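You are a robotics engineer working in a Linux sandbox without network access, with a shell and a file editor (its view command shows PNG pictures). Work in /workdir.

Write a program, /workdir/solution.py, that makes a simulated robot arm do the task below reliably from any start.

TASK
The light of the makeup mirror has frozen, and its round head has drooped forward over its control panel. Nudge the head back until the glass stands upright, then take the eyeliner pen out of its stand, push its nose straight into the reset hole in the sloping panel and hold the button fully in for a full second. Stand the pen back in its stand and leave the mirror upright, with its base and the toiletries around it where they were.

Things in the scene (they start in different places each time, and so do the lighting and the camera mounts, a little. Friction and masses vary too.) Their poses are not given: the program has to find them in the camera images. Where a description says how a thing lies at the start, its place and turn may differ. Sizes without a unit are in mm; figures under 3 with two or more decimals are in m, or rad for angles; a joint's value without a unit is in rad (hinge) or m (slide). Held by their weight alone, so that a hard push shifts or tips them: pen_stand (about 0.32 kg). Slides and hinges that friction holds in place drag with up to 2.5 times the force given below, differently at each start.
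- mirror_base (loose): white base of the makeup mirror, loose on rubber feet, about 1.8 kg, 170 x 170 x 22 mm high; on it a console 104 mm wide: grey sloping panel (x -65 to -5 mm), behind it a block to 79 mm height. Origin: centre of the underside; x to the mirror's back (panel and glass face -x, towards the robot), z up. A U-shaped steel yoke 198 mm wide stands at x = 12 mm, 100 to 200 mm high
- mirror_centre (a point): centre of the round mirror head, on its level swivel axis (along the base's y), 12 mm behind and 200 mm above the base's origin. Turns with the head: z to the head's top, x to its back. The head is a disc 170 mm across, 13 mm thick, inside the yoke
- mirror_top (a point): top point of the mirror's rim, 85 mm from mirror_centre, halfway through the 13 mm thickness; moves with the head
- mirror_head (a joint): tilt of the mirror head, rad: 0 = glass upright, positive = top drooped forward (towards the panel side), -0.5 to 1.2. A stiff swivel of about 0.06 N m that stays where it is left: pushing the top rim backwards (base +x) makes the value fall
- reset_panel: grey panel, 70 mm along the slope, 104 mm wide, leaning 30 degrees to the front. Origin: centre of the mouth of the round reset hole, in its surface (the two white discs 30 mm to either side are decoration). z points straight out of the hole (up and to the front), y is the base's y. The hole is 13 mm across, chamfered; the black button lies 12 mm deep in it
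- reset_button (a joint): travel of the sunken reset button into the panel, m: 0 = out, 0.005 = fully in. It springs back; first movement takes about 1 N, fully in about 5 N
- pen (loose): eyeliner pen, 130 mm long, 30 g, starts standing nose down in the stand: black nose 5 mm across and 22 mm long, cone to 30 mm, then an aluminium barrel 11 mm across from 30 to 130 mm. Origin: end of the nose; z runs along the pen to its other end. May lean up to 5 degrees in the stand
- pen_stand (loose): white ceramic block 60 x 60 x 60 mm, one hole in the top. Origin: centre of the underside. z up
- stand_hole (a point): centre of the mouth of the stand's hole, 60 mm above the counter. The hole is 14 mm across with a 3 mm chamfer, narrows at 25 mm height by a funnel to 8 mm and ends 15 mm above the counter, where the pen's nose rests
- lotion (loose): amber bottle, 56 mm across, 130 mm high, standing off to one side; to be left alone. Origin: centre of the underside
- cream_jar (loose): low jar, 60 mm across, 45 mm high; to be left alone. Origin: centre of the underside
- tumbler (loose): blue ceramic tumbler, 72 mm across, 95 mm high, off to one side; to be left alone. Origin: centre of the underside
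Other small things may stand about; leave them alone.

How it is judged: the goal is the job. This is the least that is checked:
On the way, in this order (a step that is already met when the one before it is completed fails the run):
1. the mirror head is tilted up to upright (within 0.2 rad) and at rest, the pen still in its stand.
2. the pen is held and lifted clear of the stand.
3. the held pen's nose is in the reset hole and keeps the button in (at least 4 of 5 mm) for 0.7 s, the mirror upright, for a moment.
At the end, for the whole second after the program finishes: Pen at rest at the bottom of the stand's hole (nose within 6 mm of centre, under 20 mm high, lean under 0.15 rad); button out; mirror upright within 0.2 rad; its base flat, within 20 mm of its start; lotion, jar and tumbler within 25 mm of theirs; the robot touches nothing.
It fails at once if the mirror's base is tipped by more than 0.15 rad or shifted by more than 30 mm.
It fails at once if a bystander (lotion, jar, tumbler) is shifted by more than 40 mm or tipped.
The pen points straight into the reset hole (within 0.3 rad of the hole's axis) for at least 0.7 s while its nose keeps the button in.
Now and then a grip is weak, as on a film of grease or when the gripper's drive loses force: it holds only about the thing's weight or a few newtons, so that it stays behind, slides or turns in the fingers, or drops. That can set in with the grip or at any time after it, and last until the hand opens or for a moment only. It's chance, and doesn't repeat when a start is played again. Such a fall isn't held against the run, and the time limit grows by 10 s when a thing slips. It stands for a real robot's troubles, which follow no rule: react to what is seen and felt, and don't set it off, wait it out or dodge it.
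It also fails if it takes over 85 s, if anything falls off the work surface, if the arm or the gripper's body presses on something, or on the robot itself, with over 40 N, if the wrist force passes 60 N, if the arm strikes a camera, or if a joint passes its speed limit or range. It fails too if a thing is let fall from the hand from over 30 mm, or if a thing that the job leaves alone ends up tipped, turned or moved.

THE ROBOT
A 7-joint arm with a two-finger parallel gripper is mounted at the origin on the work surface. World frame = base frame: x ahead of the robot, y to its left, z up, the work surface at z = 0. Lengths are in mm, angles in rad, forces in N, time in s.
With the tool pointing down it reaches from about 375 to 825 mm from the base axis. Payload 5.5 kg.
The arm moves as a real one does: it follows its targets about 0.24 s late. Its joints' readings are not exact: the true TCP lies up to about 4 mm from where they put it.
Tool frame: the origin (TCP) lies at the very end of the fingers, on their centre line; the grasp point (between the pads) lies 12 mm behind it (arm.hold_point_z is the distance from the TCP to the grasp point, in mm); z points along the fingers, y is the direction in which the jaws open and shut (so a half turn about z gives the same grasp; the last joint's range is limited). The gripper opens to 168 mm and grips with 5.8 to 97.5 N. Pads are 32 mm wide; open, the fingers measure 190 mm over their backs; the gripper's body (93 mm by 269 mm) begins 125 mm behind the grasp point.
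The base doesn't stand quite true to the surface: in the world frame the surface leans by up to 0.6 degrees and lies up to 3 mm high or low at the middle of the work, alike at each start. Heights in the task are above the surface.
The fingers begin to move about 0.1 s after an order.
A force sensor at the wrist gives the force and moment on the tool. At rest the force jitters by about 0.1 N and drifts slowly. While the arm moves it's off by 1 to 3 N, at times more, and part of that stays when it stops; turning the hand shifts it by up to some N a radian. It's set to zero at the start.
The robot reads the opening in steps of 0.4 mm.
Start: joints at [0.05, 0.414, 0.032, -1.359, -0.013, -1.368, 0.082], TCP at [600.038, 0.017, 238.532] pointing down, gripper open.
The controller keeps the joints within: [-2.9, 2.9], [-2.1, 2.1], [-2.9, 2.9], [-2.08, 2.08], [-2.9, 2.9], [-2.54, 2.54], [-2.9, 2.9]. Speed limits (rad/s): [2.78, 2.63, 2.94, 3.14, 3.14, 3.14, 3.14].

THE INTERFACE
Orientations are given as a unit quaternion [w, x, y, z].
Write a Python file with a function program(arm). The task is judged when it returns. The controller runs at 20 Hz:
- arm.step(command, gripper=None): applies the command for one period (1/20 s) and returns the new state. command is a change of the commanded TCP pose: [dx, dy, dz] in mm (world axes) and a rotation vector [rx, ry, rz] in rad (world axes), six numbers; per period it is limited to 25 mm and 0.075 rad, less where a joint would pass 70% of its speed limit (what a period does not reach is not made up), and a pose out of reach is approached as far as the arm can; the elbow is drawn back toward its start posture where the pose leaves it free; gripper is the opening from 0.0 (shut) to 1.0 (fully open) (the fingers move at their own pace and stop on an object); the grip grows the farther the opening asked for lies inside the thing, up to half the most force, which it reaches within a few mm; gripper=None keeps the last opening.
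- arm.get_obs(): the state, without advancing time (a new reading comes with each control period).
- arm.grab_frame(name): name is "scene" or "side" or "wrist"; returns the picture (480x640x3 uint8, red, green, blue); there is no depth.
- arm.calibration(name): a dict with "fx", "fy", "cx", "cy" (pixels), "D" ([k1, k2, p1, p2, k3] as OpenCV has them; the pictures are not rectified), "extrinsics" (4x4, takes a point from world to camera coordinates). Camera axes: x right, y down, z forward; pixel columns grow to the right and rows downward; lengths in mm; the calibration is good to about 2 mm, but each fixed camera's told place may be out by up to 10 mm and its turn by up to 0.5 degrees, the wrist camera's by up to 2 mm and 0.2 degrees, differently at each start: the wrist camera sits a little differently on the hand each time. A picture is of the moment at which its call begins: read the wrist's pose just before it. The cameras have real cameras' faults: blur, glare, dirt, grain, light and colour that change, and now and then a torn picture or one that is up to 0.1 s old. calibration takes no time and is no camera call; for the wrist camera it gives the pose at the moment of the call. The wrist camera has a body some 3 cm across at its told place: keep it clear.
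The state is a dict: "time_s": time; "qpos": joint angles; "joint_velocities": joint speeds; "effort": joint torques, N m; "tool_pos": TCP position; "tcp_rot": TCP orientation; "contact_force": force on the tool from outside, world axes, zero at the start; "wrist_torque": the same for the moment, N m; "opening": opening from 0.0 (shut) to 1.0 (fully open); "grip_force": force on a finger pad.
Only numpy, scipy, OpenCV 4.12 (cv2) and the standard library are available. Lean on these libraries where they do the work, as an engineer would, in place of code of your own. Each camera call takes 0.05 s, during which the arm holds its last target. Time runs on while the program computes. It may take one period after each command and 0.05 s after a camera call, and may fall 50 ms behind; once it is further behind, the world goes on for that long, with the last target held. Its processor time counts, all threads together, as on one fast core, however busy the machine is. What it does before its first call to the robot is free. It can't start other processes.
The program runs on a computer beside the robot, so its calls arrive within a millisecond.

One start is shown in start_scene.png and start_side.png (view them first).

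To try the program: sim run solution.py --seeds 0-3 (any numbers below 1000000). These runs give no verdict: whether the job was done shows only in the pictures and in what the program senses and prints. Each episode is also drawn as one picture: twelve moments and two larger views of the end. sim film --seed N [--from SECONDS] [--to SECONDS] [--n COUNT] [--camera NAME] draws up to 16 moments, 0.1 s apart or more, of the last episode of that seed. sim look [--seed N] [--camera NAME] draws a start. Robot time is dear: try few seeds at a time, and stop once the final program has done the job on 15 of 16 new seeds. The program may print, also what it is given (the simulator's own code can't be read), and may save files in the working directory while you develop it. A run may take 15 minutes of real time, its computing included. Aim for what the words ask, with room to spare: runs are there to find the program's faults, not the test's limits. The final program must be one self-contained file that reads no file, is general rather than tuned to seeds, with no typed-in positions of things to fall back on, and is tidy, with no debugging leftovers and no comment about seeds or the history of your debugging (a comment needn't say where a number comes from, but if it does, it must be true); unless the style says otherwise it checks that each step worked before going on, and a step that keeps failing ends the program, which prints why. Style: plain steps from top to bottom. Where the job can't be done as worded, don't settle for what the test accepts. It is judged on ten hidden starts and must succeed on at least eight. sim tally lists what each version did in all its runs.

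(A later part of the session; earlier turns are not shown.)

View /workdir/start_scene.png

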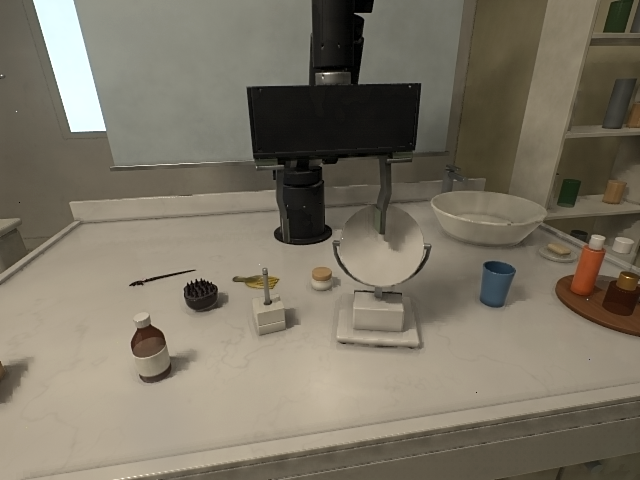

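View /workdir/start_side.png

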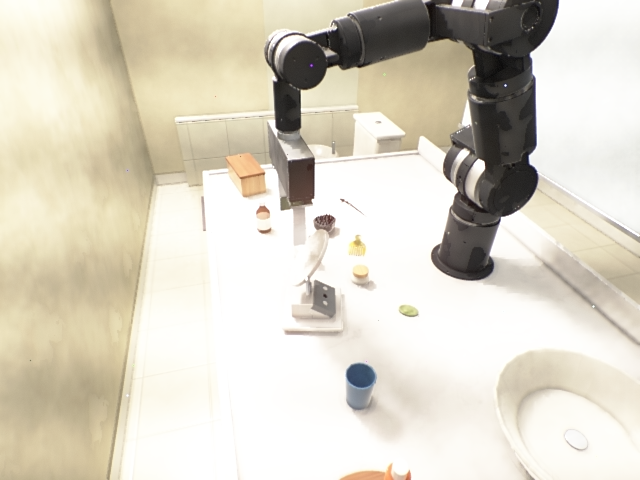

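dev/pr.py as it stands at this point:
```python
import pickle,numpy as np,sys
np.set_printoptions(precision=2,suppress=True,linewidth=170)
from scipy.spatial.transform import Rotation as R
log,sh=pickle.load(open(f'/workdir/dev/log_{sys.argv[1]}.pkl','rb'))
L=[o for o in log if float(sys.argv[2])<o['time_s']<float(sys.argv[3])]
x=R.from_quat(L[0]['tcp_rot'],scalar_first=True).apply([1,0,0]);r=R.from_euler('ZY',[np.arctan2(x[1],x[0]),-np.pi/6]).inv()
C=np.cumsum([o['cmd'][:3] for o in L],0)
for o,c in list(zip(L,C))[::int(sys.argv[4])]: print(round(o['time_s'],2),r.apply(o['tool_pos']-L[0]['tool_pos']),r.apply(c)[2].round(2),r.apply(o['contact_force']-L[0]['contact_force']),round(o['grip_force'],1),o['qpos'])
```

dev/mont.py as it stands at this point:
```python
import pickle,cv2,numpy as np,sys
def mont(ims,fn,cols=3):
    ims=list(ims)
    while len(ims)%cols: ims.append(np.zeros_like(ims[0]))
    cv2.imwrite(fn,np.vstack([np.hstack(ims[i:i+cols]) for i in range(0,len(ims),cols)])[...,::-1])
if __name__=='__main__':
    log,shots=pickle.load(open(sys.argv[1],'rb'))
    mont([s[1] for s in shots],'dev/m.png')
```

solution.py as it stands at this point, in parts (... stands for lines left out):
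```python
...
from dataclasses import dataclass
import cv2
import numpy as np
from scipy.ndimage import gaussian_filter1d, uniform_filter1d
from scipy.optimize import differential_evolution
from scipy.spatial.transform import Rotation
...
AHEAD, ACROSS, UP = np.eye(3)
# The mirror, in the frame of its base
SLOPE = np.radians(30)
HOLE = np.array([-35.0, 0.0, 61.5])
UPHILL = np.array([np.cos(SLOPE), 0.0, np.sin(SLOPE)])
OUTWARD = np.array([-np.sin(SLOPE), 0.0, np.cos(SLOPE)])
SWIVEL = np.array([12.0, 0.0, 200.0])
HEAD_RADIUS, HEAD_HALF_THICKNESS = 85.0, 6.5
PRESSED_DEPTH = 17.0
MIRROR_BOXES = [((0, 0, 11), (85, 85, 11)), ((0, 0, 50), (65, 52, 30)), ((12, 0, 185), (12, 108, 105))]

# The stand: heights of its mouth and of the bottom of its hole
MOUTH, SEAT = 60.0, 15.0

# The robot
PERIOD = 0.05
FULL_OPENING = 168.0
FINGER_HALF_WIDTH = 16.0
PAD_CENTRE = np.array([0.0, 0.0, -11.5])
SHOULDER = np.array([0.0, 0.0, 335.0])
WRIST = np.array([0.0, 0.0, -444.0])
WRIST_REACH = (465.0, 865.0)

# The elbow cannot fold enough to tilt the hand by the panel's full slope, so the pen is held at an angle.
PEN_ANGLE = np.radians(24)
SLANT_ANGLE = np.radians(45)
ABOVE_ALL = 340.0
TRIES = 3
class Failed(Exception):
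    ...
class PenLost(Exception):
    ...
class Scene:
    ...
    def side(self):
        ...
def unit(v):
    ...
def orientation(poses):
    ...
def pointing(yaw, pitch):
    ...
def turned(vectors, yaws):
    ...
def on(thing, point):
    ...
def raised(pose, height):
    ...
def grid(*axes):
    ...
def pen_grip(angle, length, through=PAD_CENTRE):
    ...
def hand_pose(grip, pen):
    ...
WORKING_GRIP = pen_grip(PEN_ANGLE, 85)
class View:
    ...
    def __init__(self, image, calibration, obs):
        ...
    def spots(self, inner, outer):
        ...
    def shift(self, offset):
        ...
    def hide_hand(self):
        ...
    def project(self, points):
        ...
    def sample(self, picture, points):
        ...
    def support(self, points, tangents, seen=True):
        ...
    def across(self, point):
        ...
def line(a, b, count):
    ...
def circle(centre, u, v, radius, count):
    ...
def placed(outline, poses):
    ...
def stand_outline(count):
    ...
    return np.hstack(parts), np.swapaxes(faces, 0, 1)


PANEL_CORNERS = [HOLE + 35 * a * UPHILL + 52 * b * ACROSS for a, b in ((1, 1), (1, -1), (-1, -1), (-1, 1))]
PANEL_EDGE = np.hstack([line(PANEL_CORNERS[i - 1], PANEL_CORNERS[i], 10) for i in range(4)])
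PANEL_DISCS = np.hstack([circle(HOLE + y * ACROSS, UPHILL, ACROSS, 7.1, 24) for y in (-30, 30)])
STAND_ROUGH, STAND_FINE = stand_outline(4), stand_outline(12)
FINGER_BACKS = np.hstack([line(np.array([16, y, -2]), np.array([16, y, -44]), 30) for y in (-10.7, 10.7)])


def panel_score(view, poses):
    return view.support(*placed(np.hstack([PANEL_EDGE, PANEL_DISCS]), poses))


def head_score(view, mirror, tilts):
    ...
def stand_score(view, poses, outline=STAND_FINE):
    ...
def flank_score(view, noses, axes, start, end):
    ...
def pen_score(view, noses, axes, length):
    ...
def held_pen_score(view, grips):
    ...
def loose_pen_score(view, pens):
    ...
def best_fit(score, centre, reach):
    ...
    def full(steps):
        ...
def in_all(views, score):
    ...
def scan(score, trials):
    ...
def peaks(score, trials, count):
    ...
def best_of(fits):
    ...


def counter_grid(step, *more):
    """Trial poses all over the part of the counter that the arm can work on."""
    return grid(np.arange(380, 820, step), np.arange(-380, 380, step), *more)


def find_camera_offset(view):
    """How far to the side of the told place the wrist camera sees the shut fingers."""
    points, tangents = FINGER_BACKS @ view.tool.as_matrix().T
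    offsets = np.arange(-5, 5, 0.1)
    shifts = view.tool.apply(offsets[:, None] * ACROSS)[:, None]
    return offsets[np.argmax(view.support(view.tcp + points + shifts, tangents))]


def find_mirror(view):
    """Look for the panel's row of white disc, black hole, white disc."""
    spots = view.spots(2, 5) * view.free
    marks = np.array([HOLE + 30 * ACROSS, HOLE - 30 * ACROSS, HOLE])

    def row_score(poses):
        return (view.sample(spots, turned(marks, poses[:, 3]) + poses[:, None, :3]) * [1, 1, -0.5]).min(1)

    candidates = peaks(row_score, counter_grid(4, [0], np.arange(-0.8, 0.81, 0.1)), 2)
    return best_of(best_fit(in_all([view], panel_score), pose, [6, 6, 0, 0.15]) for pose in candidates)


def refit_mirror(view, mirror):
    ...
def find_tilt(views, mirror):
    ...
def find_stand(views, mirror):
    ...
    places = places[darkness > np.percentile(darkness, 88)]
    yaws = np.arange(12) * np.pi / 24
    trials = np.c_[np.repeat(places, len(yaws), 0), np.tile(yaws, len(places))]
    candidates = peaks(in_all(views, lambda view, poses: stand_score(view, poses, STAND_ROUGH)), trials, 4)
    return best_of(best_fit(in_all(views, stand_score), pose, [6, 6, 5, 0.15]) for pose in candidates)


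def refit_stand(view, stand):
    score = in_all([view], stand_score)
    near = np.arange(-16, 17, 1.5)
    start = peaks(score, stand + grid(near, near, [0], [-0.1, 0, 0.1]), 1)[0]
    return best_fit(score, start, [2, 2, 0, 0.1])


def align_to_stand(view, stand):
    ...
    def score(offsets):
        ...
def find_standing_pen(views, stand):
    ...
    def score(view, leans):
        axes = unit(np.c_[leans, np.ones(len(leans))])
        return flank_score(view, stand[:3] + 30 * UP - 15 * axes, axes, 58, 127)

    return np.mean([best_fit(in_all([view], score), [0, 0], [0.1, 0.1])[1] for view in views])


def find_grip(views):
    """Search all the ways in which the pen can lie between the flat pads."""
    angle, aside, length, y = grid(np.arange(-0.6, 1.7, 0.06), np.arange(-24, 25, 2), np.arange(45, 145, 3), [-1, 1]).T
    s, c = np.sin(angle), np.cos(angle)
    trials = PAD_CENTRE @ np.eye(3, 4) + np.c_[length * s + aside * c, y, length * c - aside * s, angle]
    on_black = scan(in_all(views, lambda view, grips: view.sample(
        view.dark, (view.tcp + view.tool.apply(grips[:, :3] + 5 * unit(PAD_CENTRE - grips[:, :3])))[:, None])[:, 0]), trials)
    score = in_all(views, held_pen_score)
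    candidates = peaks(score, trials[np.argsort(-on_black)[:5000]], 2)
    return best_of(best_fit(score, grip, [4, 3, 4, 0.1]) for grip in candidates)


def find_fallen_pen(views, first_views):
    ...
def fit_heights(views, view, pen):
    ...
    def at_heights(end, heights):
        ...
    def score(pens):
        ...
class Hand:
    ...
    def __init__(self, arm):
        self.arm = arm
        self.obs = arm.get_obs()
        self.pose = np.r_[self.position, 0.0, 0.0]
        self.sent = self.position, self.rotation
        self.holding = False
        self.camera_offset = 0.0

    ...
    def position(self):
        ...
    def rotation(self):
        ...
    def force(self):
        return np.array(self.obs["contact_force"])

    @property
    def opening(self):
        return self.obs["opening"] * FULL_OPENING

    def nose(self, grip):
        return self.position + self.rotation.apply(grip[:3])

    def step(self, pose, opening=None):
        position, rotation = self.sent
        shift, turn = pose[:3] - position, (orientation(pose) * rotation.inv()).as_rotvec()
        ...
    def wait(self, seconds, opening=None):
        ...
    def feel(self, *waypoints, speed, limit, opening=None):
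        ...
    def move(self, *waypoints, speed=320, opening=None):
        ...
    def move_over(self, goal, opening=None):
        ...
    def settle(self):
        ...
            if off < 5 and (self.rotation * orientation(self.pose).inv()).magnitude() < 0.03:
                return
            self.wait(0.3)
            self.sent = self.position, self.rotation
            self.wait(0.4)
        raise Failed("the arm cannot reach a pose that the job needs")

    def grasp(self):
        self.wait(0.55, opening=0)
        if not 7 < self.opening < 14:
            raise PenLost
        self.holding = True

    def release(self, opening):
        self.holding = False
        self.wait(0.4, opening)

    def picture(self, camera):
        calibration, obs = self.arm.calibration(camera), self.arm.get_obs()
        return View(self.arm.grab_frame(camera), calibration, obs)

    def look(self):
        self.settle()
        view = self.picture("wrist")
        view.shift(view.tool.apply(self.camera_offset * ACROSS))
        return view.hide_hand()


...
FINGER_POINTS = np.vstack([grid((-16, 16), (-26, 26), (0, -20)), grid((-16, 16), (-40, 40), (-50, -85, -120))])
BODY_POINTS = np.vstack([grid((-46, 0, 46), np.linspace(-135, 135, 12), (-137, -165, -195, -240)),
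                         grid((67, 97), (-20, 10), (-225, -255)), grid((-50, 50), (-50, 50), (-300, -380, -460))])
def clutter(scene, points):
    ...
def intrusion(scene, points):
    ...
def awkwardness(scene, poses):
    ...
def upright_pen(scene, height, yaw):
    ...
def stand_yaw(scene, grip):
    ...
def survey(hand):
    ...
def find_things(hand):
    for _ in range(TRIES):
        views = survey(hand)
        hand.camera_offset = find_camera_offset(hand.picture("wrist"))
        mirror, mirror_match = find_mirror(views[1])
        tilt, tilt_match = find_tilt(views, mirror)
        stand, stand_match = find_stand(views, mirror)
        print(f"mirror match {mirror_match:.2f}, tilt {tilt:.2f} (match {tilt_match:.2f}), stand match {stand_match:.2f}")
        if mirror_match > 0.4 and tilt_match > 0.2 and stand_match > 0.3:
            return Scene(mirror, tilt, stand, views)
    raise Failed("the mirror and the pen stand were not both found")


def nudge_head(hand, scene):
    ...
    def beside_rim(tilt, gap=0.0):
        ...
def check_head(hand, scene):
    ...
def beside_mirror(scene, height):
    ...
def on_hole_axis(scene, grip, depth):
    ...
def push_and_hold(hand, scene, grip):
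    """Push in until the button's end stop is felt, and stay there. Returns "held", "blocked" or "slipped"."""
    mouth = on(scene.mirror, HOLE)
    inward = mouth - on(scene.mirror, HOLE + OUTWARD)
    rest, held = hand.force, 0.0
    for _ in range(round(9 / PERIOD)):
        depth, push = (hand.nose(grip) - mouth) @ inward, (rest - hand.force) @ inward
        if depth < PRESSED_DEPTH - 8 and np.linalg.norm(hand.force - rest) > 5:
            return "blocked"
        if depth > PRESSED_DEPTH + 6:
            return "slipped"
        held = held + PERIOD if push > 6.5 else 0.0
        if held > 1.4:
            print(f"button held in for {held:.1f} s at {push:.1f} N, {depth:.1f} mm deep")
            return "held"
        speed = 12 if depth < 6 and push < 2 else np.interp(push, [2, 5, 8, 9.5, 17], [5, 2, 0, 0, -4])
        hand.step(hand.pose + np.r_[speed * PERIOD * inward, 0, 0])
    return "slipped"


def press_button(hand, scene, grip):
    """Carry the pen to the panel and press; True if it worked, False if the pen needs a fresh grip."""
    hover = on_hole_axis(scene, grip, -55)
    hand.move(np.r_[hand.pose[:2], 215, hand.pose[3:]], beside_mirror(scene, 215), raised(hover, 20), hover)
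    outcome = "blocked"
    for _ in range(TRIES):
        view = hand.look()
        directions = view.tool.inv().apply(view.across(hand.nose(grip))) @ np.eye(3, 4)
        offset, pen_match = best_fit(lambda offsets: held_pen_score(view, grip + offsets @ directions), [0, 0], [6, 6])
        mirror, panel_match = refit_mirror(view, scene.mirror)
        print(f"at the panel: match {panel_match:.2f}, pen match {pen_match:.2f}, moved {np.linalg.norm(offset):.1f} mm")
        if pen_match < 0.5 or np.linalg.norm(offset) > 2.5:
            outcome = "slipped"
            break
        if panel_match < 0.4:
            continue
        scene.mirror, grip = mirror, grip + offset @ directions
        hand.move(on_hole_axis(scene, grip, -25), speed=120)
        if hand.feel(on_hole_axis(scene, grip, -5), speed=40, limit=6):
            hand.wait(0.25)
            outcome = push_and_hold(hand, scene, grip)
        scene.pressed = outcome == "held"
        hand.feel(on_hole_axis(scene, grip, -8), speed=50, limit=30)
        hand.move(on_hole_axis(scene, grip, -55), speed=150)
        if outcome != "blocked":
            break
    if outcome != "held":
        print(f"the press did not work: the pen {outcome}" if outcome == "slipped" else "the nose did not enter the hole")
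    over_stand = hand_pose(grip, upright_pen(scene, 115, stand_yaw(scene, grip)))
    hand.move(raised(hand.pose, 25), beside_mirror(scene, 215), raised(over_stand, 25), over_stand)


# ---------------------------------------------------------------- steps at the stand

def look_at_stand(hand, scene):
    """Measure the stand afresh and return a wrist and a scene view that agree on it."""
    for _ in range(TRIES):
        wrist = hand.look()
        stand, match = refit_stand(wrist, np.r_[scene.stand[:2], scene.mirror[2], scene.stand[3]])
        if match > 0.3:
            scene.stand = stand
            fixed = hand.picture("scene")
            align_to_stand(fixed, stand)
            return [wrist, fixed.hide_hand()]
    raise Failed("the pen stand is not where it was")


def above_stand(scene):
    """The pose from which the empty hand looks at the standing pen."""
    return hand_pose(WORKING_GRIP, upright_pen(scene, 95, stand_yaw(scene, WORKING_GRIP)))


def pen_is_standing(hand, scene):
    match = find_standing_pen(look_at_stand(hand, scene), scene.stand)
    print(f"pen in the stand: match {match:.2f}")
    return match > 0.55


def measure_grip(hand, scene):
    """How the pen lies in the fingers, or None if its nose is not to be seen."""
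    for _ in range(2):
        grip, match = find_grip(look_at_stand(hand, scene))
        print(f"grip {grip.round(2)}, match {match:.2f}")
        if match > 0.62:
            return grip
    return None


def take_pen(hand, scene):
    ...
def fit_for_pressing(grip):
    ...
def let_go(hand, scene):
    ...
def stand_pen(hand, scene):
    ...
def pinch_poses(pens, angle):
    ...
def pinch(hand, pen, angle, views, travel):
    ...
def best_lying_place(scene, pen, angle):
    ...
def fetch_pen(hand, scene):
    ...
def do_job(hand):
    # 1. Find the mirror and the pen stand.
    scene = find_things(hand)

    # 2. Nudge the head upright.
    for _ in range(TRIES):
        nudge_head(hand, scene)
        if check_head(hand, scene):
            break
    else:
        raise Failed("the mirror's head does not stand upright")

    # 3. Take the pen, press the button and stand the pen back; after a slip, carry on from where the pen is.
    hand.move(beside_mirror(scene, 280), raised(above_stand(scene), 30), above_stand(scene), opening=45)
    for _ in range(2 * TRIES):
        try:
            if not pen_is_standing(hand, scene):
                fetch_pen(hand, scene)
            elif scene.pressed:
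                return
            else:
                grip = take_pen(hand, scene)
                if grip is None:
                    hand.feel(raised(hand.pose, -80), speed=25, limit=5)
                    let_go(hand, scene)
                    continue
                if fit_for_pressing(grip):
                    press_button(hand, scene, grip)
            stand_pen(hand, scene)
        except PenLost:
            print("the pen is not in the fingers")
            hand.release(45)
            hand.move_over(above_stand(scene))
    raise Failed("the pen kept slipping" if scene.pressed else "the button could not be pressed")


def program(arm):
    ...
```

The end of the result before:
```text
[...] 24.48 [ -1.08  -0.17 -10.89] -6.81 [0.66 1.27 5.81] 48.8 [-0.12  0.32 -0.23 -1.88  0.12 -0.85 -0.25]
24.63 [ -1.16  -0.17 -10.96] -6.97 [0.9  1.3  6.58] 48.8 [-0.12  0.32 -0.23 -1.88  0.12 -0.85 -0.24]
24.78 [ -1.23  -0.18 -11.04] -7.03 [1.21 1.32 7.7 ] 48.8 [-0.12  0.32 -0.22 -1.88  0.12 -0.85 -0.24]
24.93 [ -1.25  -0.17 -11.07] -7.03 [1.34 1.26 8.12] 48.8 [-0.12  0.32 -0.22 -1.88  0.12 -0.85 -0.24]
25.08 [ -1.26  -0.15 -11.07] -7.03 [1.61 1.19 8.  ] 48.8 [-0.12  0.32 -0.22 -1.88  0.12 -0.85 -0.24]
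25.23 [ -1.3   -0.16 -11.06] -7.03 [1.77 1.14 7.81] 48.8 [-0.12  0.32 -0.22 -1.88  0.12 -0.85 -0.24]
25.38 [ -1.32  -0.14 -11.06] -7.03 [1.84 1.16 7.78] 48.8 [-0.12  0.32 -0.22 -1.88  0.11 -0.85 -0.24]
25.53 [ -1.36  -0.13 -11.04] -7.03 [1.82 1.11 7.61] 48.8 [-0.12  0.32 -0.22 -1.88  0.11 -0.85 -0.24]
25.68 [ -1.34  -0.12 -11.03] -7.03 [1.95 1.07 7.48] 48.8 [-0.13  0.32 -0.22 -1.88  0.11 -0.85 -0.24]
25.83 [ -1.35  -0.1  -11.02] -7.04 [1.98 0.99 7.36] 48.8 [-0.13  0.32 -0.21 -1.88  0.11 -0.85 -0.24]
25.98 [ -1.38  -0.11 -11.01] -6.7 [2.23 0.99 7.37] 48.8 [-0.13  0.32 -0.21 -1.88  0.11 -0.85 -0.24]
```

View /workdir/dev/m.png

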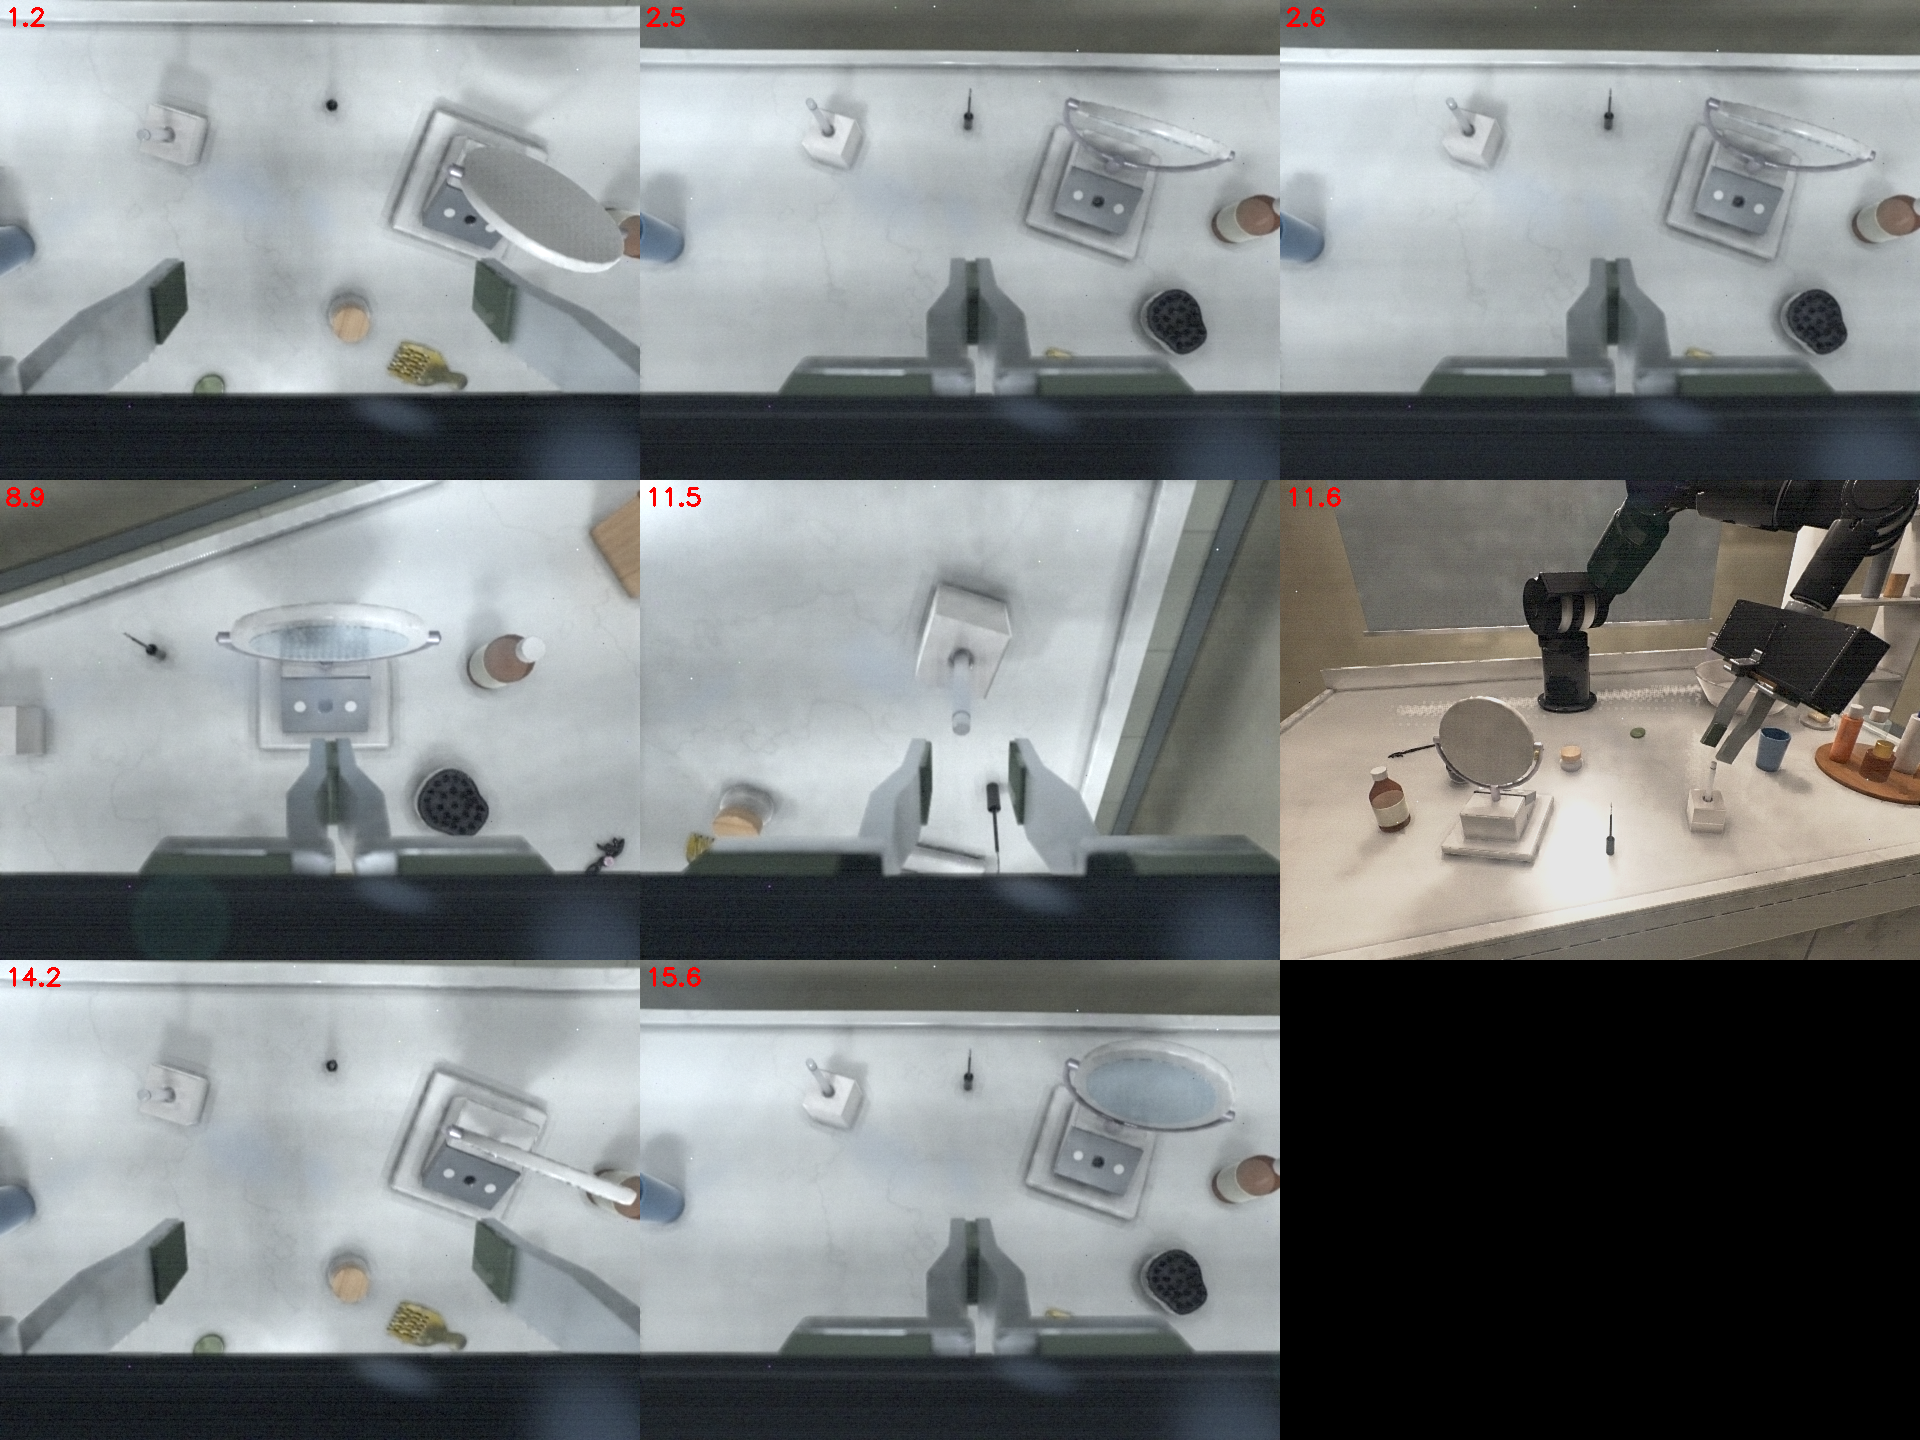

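```bash
cd /workdir/dev; cat > gf.py <<'E'
import pickle,numpy as np,sys
for t in sys.argv[1:]:
    log,sh=pickle.load(open(f'/workdir/dev/log_{t}.pkl','rb'));p=0;print(t,end=': ')
    for o in log:
        if abs(o['grip_force']-p)>3: p=o['grip_force'];print(f"{o['time_s']:.2f}:{p:.0f}N/{o['opening']*168:.1f}",end=' ')
    print()
E
python3 gf.py 9487 81715; python3 pr.py 9487 45 47.2 4; cat > t5.py <<'E'
import sys;sys.path.insert(0,'..')
import pickle,time,glob
from solution import *
from mont import mont
np.set_printoptions(precision=2,suppress=True,linewidth=170)
def finger_outline(gap):
    parts=[]
    for y in (-gap-10.7,gap+10.7):
        c=[np.array([x,y,z]) for x,z in ((-16,-46),(-16,0),(16,0),(16,-46))]
        parts+=[line(a,b,12) for a,b in zip(c,c[1:])]
    return np.hstack(parts)
def align_fingers(view):
    P,T=finger_outline(view.gap)@view.tool.as_matrix().T
    near=(P@(view.eye-view.tcp)); ny=view.tool.apply(ACROSS); w=np.where((P@ny)*((view.eye-view.tcp)@ny)>0,1,.5)
    d=view.across(view.tcp)
    sc=lambda o:view.support(view.tcp+P+(o@d)[:,None],T,w)
    near=np.arange(-24,25,1.)
    o,q=best_fit(sc,peaks(sc,grid(near,near),1)[0],[2,2]);view.shift(o@d);return o,q,view.tcp+P
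ims=[]
for fn in sorted(glob.glob('log_*')):
    log,sh=pickle.load(open(fn,'rb'))
    if fn[4:-4] in('63477','21218','32447'):continue
    Wi=[s for s in sh if s[0]=='wrist'];off=find_camera_offset(View(*Wi[2][1:]))
    def wv(s):
        v=View(*s[1:]);v.shift(v.tool.apply(off*ACROSS));return v.hide_hand()
    A,B=[View(*s[1:]).hide_hand() for s in Wi[:2]];m,_=find_mirror(B);st,_=find_stand([A,B],m)
    print(fn,'survey stand',st)
    for i,s in enumerate(sh[3:],3):
        if s[0]=='wrist' and s[3]['opening']<.01: m,_=refit_mirror(wv(s),m);print('  check mirror',m)
        elif s[0]=='scene':
            w=wv(sh[i-1]);p,q=refit_stand(w,np.r_[st[:2],m[2],st[3]])
            f=View(*s[1:]);align_to_stand(f,p);f.hide_hand()
            f2=View(*s[1:]);o,q2,P=align_fingers(f2);f2.hide_hand()
            p2,q3=best_fit(in_all([w,f2],stand_score),p,[6,6,8,.05])
            if s[3]['opening']>.2: print('  open',o,round(q2,2),p,p2,'standing',find_standing_pen([w],p).round(2),find_standing_pen([f],p).round(2))
            else:
                g,_=find_grip([w,f]);g2,_=find_grip([w,f2]);print('  held',o,round(q2,2),p,p2,g,g2)
            if i<8:
                im=cv2.undistort(s[1],np.eye(3),np.zeros(5));u=np.int32(f2.project(f2.tcp));im=cv2.resize(s[1][u[1]-45:u[1]+45,u[0]-45:u[0]+45],(360,360),interpolation=cv2.INTER_CUBIC)
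                for x in (f2.project(P)-u+45.5)*4: cv2.circle(im,tuple(np.int32(x)),1,(255,0,0),-1)
                ims.append(im)
        elif s[0]=='wrist' and (i+1==len(sh) or sh[i+1][0]!='scene') and .03<s[3]['opening']<.1:
            m2,_=refit_mirror(wv(s),m);n=on(m2,OUTWARD)-m2[:3];F0=None
            for o in log:
                if s[3]['time_s']<o['time_s']<s[3]['time_s']+9 and (o['contact_force']-s[3]['contact_force'])@n>7:
                    R=Rotation.from_quat(o['tcp_rot'],scalar_first=True)
                    print('  PRESS',m2,'depth',[round((on(m2,HOLE)-o['tool_pos']-R.apply(x[:3]))@n,1) for x in (g,g2)],'dz',round(m2[2]-m[2],1));break
            m=m2
mont(ims,'m.png',5)
E
OMP_NUM_THREADS=1 python3 t5.py
```

View /workdir/dev/m.png

```text
9487: 13.77:11N/10.7 13.82:49N/10.0 13.97:39N/10.0 14.02:25N/10.3 32.88:0N/15.1 36.02:12N/10.7 36.08:49N/10.0 36.23:21N/10.3 36.33:18N/10.3 46.62:49N/10.0 55.09:0N/14.7 58.24:11N/10.7 58.29:49N/10.0 78.22:0N/14.7 
81715: 5.52:3N/0.4 6.02:0N/0.4 16.32:11N/10.7 16.37:49N/10.0 18.42:15N/10.3 18.47:4N/10.7 18.52:49N/10.3 27.02:0N/14.7 30.12:11N/10.7 30.18:49N/10.0 48.98:0N/14.7 
45.02 [0. 0. 0.] -0.25 [0. 0. 0.] 17.9 [-0.2   0.38 -0.13 -1.77  0.1  -0.91 -0.39]
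45.23 [-0.    0.03 -1.02] -1.25 [-0.24 -0.41  0.27] 17.9 [-0.21  0.38 -0.12 -1.77  0.1  -0.91 -0.39]
45.42 [ 0.03  0.03 -2.04] -2.24 [ 0.1  -0.19  0.24] 17.9 [-0.21  0.38 -0.12 -1.77  0.1  -0.9  -0.39]
45.62 [ 0.02  0.01 -3.03] -3.24 [-0.2  -0.28  0.23] 17.9 [-0.21  0.38 -0.12 -1.77  0.1  -0.9  -0.38]
45.83 [ 0.01  0.03 -4.03] -4.23 [-0.25 -0.17  0.39] 17.9 [-0.21  0.38 -0.11 -1.77  0.09 -0.9  -0.38]
46.02 [ 0.03  0.05 -5.03] -5.23 [-0.02 -0.4   0.1 ] 17.9 [-0.21  0.38 -0.11 -1.77  0.09 -0.9  -0.38]
46.23 [ 0.02  0.05 -6.03] -6.23 [-0.26  0.08  0.07] 17.9 [-0.22  0.39 -0.11 -1.77  0.09 -0.9  -0.38]
46.42 [ 0.03  0.04 -7.01] -7.22 [-0.6  -0.05  0.17] 17.9 [-0.22  0.39 -0.1  -1.77  0.09 -0.89 -0.38]
46.62 [ 0.02  0.03 -8.01] -7.61 [-0.3  -0.11  0.3 ] 48.8 [-0.22  0.39 -0.1  -1.77  0.09 -0.89 -0.38]
46.83 [-0.14  0.01 -8.45] -2.61 [0.17 0.01 0.3 ] 48.8 [-0.22  0.39 -0.1  -1.77  0.09 -0.89 -0.38]
47.02 [-0.45 -0.25 -6.18] 7.03 [-0.77 -0.54 -2.18] 48.8 [-0.22  0.38 -0.1  -1.77  0.09 -0.9  -0.38]
log_26153.pkl survey stand [632.37 215.55   0.08   0.3 ]
  check mirror [ 582.78 -169.61   -0.57   -0.28]
  open [ 1.2  -8.38] 0.8 [630.25 215.3   -0.57   0.3 ] [630.22 215.11  -1.54   0.3 ] standing 0.98 0.7
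  held [ 1.28 -8.97] 0.68 [631.02 216.24  -0.57   0.3 ] [632.01 215.78  -2.98   0.31] [35.38  0.14 66.81  0.42] [35.59  0.23 67.98  0.4 ]
  PRESS [ 582.32 -170.37   -1.51   -0.27] depth [np.float64(19.1), np.float64(20.2)] dz -0.9
  held [ 1.2  -8.93] 0.66 [631.92 216.27  -1.51   0.31] [632.14 215.99  -2.87   0.31] [36.2   0.23 66.66  0.44] [36.11  0.27 67.83  0.41]
  open [ 1.14 -8.56] 0.79 [630.9  215.54  -1.51   0.3 ] [631.82 215.7   -1.7    0.31] standing 0.92 0.79
log_40531.pkl survey stand [ 655.48 -126.95   -4.52    1.12]
  check mirror [603.07 141.54  -1.36  -0.32]
  check mirror [603.02 141.43  -1.24  -0.32]
  open [ 5.03 -1.39] 0.63 [ 657.8  -125.67   -1.24    1.12] [ 658.18 -125.2    -4.32    1.1 ] standing 0.93 1.0
  held [ 3.55 -1.14] 0.46 [ 658.1  -125.36   -1.24    1.11] [ 658.22 -124.54   -4.02    1.11] [34.37  0.33 64.74  0.39] [34.63  0.29 66.37  0.37]
  PRESS [602.34 140.9   -2.33  -0.32] depth [np.float64(16.9), np.float64(18.5)] dz -1.1
  held [ 4.46 -1.67] 0.52 [ 657.78 -125.01   -2.33    1.1 ] [ 657.79 -124.46   -4.97    1.1 ] [34.33  0.32 65.52  0.39] [35.    0.28 65.84  0.38]
  open [ 4.61 -1.67] 0.65 [ 657.91 -124.73   -2.33    1.11] [ 658.29 -124.74   -4.53    1.1 ] standing 0.99 1.01
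log_4223.pkl survey stand [570.46 188.71  -1.32   1.11]
  check mirror [ 539.59 -194.28   -1.71   -0.15]
  open [-4.45 -3.45] 0.67 [566.47 190.75  -1.71   1.12] [565.91 188.75  -4.82   1.11] standing 0.89 1.01
  held [-6.08 -4.13] 0.42 [567.1  191.5   -1.71   1.11] [567.77 189.62  -4.73   1.1 ] [35.55  0.02 66.11  0.42] [35.13  0.11 69.45  0.4 ]
  PRESS [ 538.73 -195.49   -4.5    -0.16] depth [np.float64(15.9), np.float64(18.8)] dz -2.8
  held [-5.81 -4.56] 0.4 [567.92 189.52  -4.5    1.08] [568.08 189.38  -4.97   1.09] [35.17  0.08 69.07  0.43] [35.53  0.1  69.82  0.41]
  open [-4.53 -3.72] 0.71 [567.47 189.18  -4.5    1.08] [567.48 189.32  -4.3    1.08] standing 0.84 1.03
log_52836.pkl survey stand [ 583.67 -190.76   -4.95    1.43]
  check mirror [575.23 194.11  -0.33   0.24]
  open [-0.94  2.87] 0.7 [ 586.76 -194.09   -0.33    1.41] [ 586.48 -194.21   -7.9     1.41] standing 0.9 0.93
  held [-1.62  2.5 ] 0.57 [ 586.59 -193.62   -0.33    1.43] [ 586.29 -193.43   -7.88    1.43] [33.44  0.34 65.6   0.4 ] [33.93  0.31 67.05  0.39]
  PRESS [574.83 193.55  -1.26   0.23] depth [np.float64(14.6), np.float64(16.1)] dz -0.9
  held [-1.35  2.37] 0.6 [ 586.25 -193.32   -1.26    1.43] [ 586.01 -193.65   -8.3     1.43] [33.35  0.35 66.26  0.41] [33.99  0.32 66.91  0.39]
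  open [-1.74  2.3 ] 0.7 [ 586.62 -193.18   -1.26    1.42] [ 586.35 -193.61   -8.12    1.42] standing 0.88 0.96
log_62036.pkl survey stand [686.95 196.78  -4.99   1.28]
  check mirror [ 611.9  -202.91   -5.25   -0.34]
  open [-0.87 -5.05] 0.71 [683.34 194.37  -5.25   1.26] [685.4  195.35  -3.18   1.27] standing 0.36 0.56
  check mirror [ 609.23 -202.41    0.41   -0.34]
log_63481.pkl survey stand [529.24 168.87  -0.4    1.16]
  check mirror [ 540.97 -153.89    0.04    0.02]
  open [-0.7   1.18] 0.87 [527.63 167.74   0.04   1.21] [527.62 165.84  -3.27   1.22] standing 0.95 1.0
  held [-1.47  0.67] 0.58 [529.01 168.82   0.04   1.21] [529.29 167.15  -3.76   1.22] [36.25 -0.04 66.85  0.4 ] [36.33 -0.04 69.38  0.4 ]
  PRESS [ 540.49 -155.06   -0.64    0.01] depth [np.float64(18.8), np.float64(21.1)] dz -0.7
  held [-1.37  0.35] 0.58 [529.08 168.1   -0.64   1.21] [529.39 166.75  -3.85   1.22] [36.7  -0.02 67.66  0.42] [36.94 -0.02 69.91  0.41]
  open [-0.57  1.1 ] 0.86 [529.64 169.65  -0.64   1.22] [529.22 166.59  -3.09   1.22] standing 0.91 1.02
log_81715.pkl survey stand [ 628.25 -117.37   -3.01    1.22]
  check mirror [607.15 219.6   -1.63  -0.21]
  check mirror [606.98 219.19  -0.99  -0.21]
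  open [ -0.94 -12.62] 0.64 [ 629.58 -122.26   -0.99    1.23] [ 630.88 -120.83   -3.75    1.27] standing 0.52 0.84
  held [ -0.14 -11.26] 0.41 [ 629.85 -122.39   -0.99    1.24] [ 629.93 -121.51   -2.91    1.24] [34.05 -0.04 64.4   0.4 ] [34.01 -0.03 66.23  0.39]
  held [ -0.54 -12.01] 0.49 [ 628.94 -121.32   -1.63    1.3 ] [ 627.73 -121.13   -5.53    1.26] [35.37  0.02 70.09  0.41] [36.08 -0.05 71.07  0.39]
  open [ -0.93 -12.04] 0.62 [ 629.4  -120.86   -1.63    1.19] [ 629.93 -121.19   -4.04    1.24] standing 0.52 0.81
  held [ -1.01 -12.74] 0.39 [ 628.21 -118.55   -1.63    1.22] [ 628.29 -117.82   -4.43    1.24] [35.6   0.12 66.52  0.46] [35.4   0.13 68.25  0.46]
  PRESS [606.32 218.34  -1.86  -0.22] depth [np.float64(15.5), np.float64(17.0)] dz -0.2
  held [ -0.92 -12.16] 0.53 [ 627.25 -117.98   -1.86    1.19] [ 625.97 -117.73   -6.08    1.24] [34.72  0.25 67.73  0.47] [35.3   0.19 68.9   0.47]
  open [ -0.56 -12.81] 0.5 [ 628.42 -118.66   -1.86    1.24] [ 628.24 -118.38   -4.94    1.24] standing 0.51 0.8
log_9487.pkl survey stand [646.25 147.94  -1.37   0.41]
  check mirror [ 584.15 -188.71   -3.49    0.02]
  open [-2.86 -6.87] 0.71 [644.67 148.73  -3.49   0.41] [644.68 149.4   -2.55   0.41] standing 0.84 1.05
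  held [-3.3 -7.8] 0.52 [646.25 149.19  -3.49   0.41] [646.34 149.51  -3.28   0.42] [35.19  0.09 67.29  0.42] [35.58  0.11 65.31  0.41]
  held [-4.24 -7.21] 0.5 [646.29 150.12  -2.14   0.41] [646.51 150.46  -2.44   0.42] [33.66  0.09 60.48  0.46] [33.96  0.14 59.41  0.45]
  open [-2.28 -7.16] 0.71 [646.29 149.69  -2.14   0.41] [646.31 149.39  -2.7    0.41] standing 0.86 1.08
  held [-3.59 -7.37] 0.53 [646.39 149.77  -2.14   0.41] [646.57 149.84  -2.88   0.41] [35.3   0.19 67.66  0.43] [36.01  0.17 67.15  0.41]
  held [-3.91 -7.56] 0.5 [646.55 149.58  -3.46   0.41] [646.73 150.19  -2.94   0.42] [31.83  0.15 62.38  0.46] [32.6   0.2  60.08  0.46]
  open [-2.78 -7.05] 0.73 [646.74 149.17  -3.46   0.41] [646.72 149.69  -2.83   0.41] standing 0.86 1.05
  held [-3.38 -7.5 ] 0.54 [646.78 149.29  -3.46   0.41] [647.01 149.73  -3.04   0.41] [35.1   0.02 67.88  0.42] [35.8  -0.04 65.56  0.42]
  PRESS [ 583.13 -189.5    -1.73    0.01] depth [np.float64(21.3), np.float64(19.4)] dz 1.7
  held [-4.13 -7.33] 0.48 [646.9  150.43  -1.73   0.41] [647.19 150.27  -2.72   0.42] [36.15  0.05 66.54  0.44] [36.56  0.15 65.85  0.41]
  open [-2.55 -6.99] 0.73 [646.94 150.17  -1.73   0.41] [646.98 149.78  -2.7    0.41] standing 0.82 1.05
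```

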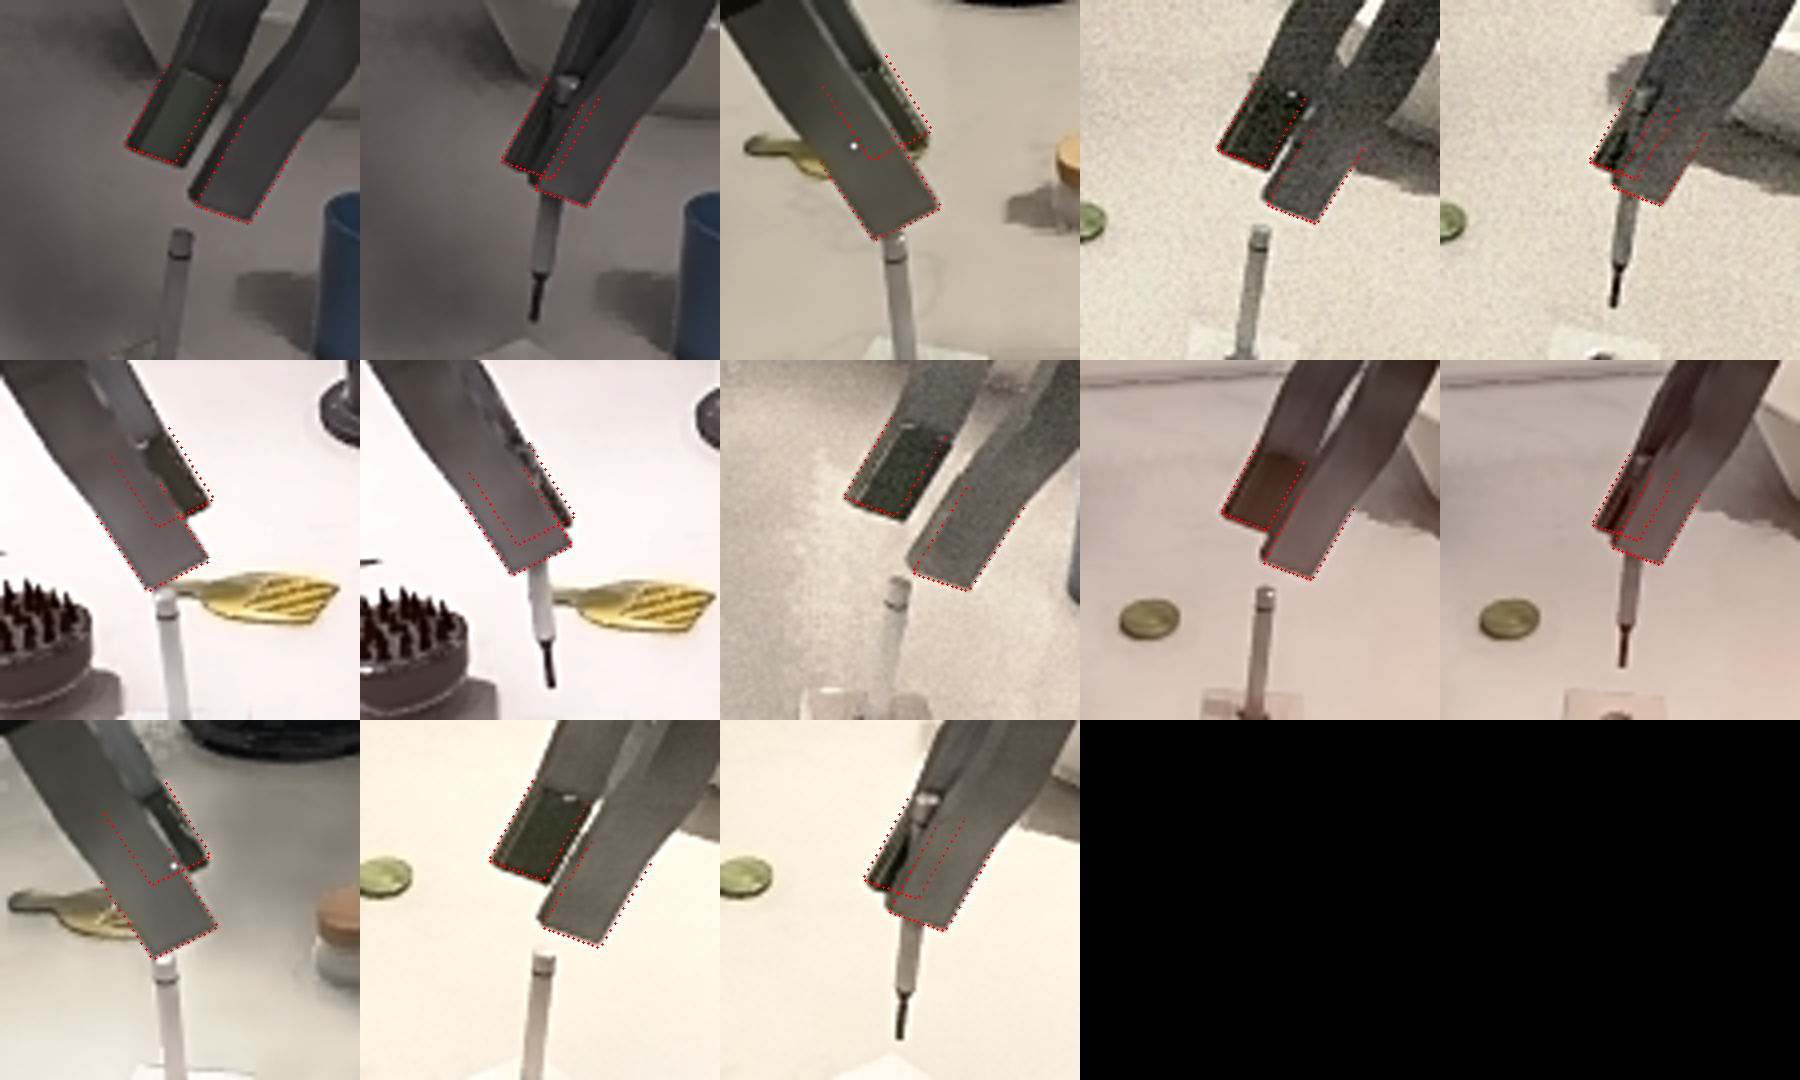

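```bash
cd /workdir; python3 - <<'E'
s=open('solution.py').read()
def cut(a,b,new):
    global s
    i=s.index(a);j=s.index(b,i);s=s[:i]+new+s[j:]
def rep(a,b):
    global s
    assert s.count(a)==1,(a,s.count(a));s=s.replace(a,b)
rep('''FINGER_BACKS = np.hstack([line(np.array([16, y, -2]), np.array([16, y, -44]), 30) for y in (-10.7, 10.7)])
''','')
cut('def find_camera_offset','def find_mirror','''def find_wrist_offset(view):
    """How far to the side of their true place the wrist camera sees the shut fingers."""
    backs = np.hstack([line(np.array([16, y, -2]), np.array([16, y, -44]), 30) for y in (-FINGER_THICKNESS, FINGER_THICKNESS)])
    points, tangents = backs @ view.tool.as_matrix().T
    offsets = np.arange(-5, 5, 0.1)
    shifts = view.tool.apply(offsets[:, None] * ACROSS)[:, None]
    return offsets[np.argmax(view.support(view.tcp + points + shifts, tangents))]


def find_scene_offset(view):
    """How far from their true place a fixed camera sees the ends of the fingers."""
    edges = []
    for y in np.array([-1, 1]) * (view.gap + FINGER_THICKNESS):
        corners = np.array([(-16, y, -46), (-16, y, 0), (16, y, 0), (16, y, -46)])
        edges += [line(a, b, 12) for a, b in zip(corners, corners[1:])]
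    edges = np.hstack(edges)
    near_side = edges[0, :, 1] * view.tool.inv().apply(view.eye - view.tcp)[1] > 0
    points, tangents = edges @ view.tool.as_matrix().T
    directions = view.across(view.tcp)

    def score(offsets):
        return view.support(view.tcp + points + (offsets @ directions)[:, None], tangents, 1 + near_side)

    steps = np.arange(-24, 25)
    return best_fit(score, peaks(score, grid(steps, steps), 1)[0], [2, 2])[0] @ directions


''')
rep("FINGER_HALF_WIDTH = 16.0\n","FINGER_HALF_WIDTH, FINGER_THICKNESS = 16.0, 10.7\nFIRM_GRIP = 38.0\n")
cut('def refit_stand','def find_grip','''def refit_stand(views, stand):
    steps = np.arange(-16, 17, 1.5)
    start = peaks(in_all(views[:1], stand_score), stand + grid(steps, steps, [0], [-0.1, 0, 0.1]), 1)[0]
    return best_fit(in_all(views, stand_score), start, [6, 6, 7, 0.1])


def standing_pen_evidence(view, stand):
    """Support for a barrel rising from the stand, less that for the part of the hole's rim which it would hide."""
    def barrel_score(leans):
        axes = unit(np.c_[leans, np.ones(len(leans))])
        return flank_score(view, stand[:3] + 30 * UP - 15 * axes, axes, 58, 127)

    away = unit((stand[:3] - view.eye) * [1, 1, 0])
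    rim = circle(stand[:3] + MOUTH * UP, away, np.cross(UP, away), 8, 60)[:, np.arange(-4, 5)]
    rim_score = view.support(rim[0] + np.arange(-2, 2.1, 0.5)[:, None, None] * away, rim[1]).max()
    return best_fit(barrel_score, [0, 0], [0.1, 0.1])[1] - rim_score


''')
rep("        self.camera_offset = 0.0\n","        self.wrist_offset, self.scene_offset = 0.0, np.zeros(3)\n")
rep("self.camera_offset * ACROSS","self.wrist_offset * ACROSS")
rep("hand.camera_offset = find_camera_offset(","hand.wrist_offset = find_wrist_offset(")
cut("    def grasp(self)","    def release",'''    def grasp(self):
        """Shut the fingers on the pen, and again if they do not take a firm hold."""
        for attempt in range(TRIES):
            if attempt:
                print(f"weak grip of {self.obs['grip_force']:.0f} N, gripping again")
                self.release(25)
            self.wait(0.55, opening=0)
            if not 7 < self.opening < 14:
                raise PenLost
            if self.firm:
                break
        self.holding = True

''')
rep('''    def nose(self, grip):''','''    @property
    def firm(self):
        return self.obs["grip_force"] > FIRM_GRIP

    def nose(self, grip):''')
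cut("def look_at_stand","def above_stand",'''def look_at_stand(hand, scene):
    """Measure the stand afresh; returns the wrist and scene views, both aligned to the fingers."""
    for _ in range(TRIES):
        wrist, fixed = hand.look(), hand.picture("scene")
        if not hand.holding:
            hand.scene_offset = find_scene_offset(fixed)
        fixed.shift(hand.scene_offset)
        views = [wrist, fixed.hide_hand()]
        stand, match = refit_stand(views, scene.stand)
        if match > 0.28:
            scene.stand = stand
            return views
    raise Failed("the pen stand is not where it was")


''')
cut("def pen_is_standing","def measure_grip",'''def pen_is_standing(hand, scene):
    evidence = np.mean([standing_pen_evidence(view, scene.stand) for view in look_at_stand(hand, scene)])
    print(f"evidence that the pen is in the stand: {evidence:.2f}")
    return evidence > 0


''')
rep("if fit_for_pressing(grip):","if hand.firm and fit_for_pressing(grip):")
rep("if pen_match < 0.5 or np.linalg.norm(offset) > 2.5:","if pen_match < 0.5 or np.linalg.norm(offset) > 2.5 or not hand.firm:")
rep("    rest, held = hand.force, 0.0\n    for _ in range(round(9 / PERIOD)):","    rest, held, deepest = hand.force, 0.0, PRESSED_DEPTH + 9\n    for _ in range(round(12 / PERIOD)):")
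rep('''        if depth > PRESSED_DEPTH + 6:
            return "slipped"
''','''        if push > 2 and depth > PRESSED_DEPTH - 8:
            deepest = min(deepest, depth + BUTTON_TRAVEL + 3)
        if depth > deepest:
            return "slipped"
''')
rep("PRESSED_DEPTH = 17.0\n","PRESSED_DEPTH, BUTTON_TRAVEL = 17.0, 5.0\n")
open('solution.py','w').write(s)
E
cd dev; cat > t6.py <<'E'
import sys;sys.path.insert(0,'..')
import pickle,time,glob
from solution import *
np.set_printoptions(precision=2,suppress=True,linewidth=170)
for fn in sorted(glob.glob('log_*')):
    log,sh=pickle.load(open(fn,'rb'))
    if fn[4:-4] in('63477','21218','32447'):continue
    Wi=[s for s in sh if s[0]=='wrist'];off=find_wrist_offset(View(*Wi[2][1:]))
    def wv(s):
        v=View(*s[1:]);v.shift(v.tool.apply(off*ACROSS));return v.hide_hand()
    A,B=[View(*s[1:]).hide_hand() for s in Wi[:2]];m,_=find_mirror(B);st,_=find_stand([A,B],m)
    for i,s in list(enumerate(sh))[3:12]:
        if s[0]=='scene':
            w=wv(sh[i-1]);f=View(*s[1:]);op=s[3]['opening']>.2
            if op: so=find_scene_offset(f)
            f.shift(so);f.hide_hand();st,q=refit_stand([w,f],st)
            print(fn,'open' if op else 'held',st,round(q,2),np.array([standing_pen_evidence(v,st) for v in (w,f)]))
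E
OMP_NUM_THREADS=1 python3 t6.py
```

```text
log_26153.pkl open [630.17 215.07  -1.4    0.3 ] 0.56 [0.83 0.51]
log_26153.pkl held [632.05 216.07  -2.17   0.31] 0.67 [-0.39 -0.41]
log_26153.pkl held [632.16 216.1   -2.41   0.31] 0.69 [-0.6  -0.56]
log_40531.pkl open [ 658.1  -125.14   -4.48    1.1 ] 0.54 [0.76 0.67]
log_40531.pkl held [ 658.27 -124.31   -4.45    1.1 ] 0.63 [-0.42 -0.52]
log_40531.pkl held [ 657.77 -124.42   -4.95    1.1 ] 0.64 [-0.61 -0.75]
log_4223.pkl open [565.9  188.69  -4.82   1.11] 0.53 [0.65 0.7 ]
log_4223.pkl held [567.44 189.4   -4.18   1.08] 0.61 [-0.51 -0.49]
log_4223.pkl held [567.92 189.55  -4.09   1.09] 0.61 [-0.64 -0.76]
log_52836.pkl open [ 586.38 -194.37   -7.95    1.41] 0.46 [0.57 0.65]
log_52836.pkl held [ 586.42 -194.04   -7.51    1.43] 0.52 [ 0.14 -0.64]
log_52836.pkl held [ 585.93 -194.05   -7.66    1.43] 0.54 [-0.2  -0.77]
log_62036.pkl open [685.45 195.3   -3.14   1.27] 0.52 [0.18 0.5 ]
log_63481.pkl open [527.63 165.83  -3.22   1.22] 0.58 [0.77 0.72]
log_63481.pkl held [529.15 166.93  -3.37   1.22] 0.64 [-0.4  -0.31]
log_63481.pkl held [529.2  166.89  -3.32   1.22] 0.63 [-0.63 -0.54]
log_81715.pkl open [ 630.97 -120.87   -3.73    1.27] 0.54 [0.39 0.59]
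log_81715.pkl held [ 629.88 -120.99   -4.73    1.24] 0.64 [-0.69 -0.66]
log_81715.pkl held [ 627.95 -120.44   -6.33    1.25] 0.63 [-0.7  -0.81]
log_9487.pkl open [644.83 149.35  -2.53   0.41] 0.65 [0.63 0.86]
log_9487.pkl held [646.28 149.78  -2.43   0.42] 0.74 [-0.46 -0.57]
log_9487.pkl held [646.32 150.08  -2.38   0.42] 0.78 [-0.64 -0.86]
```

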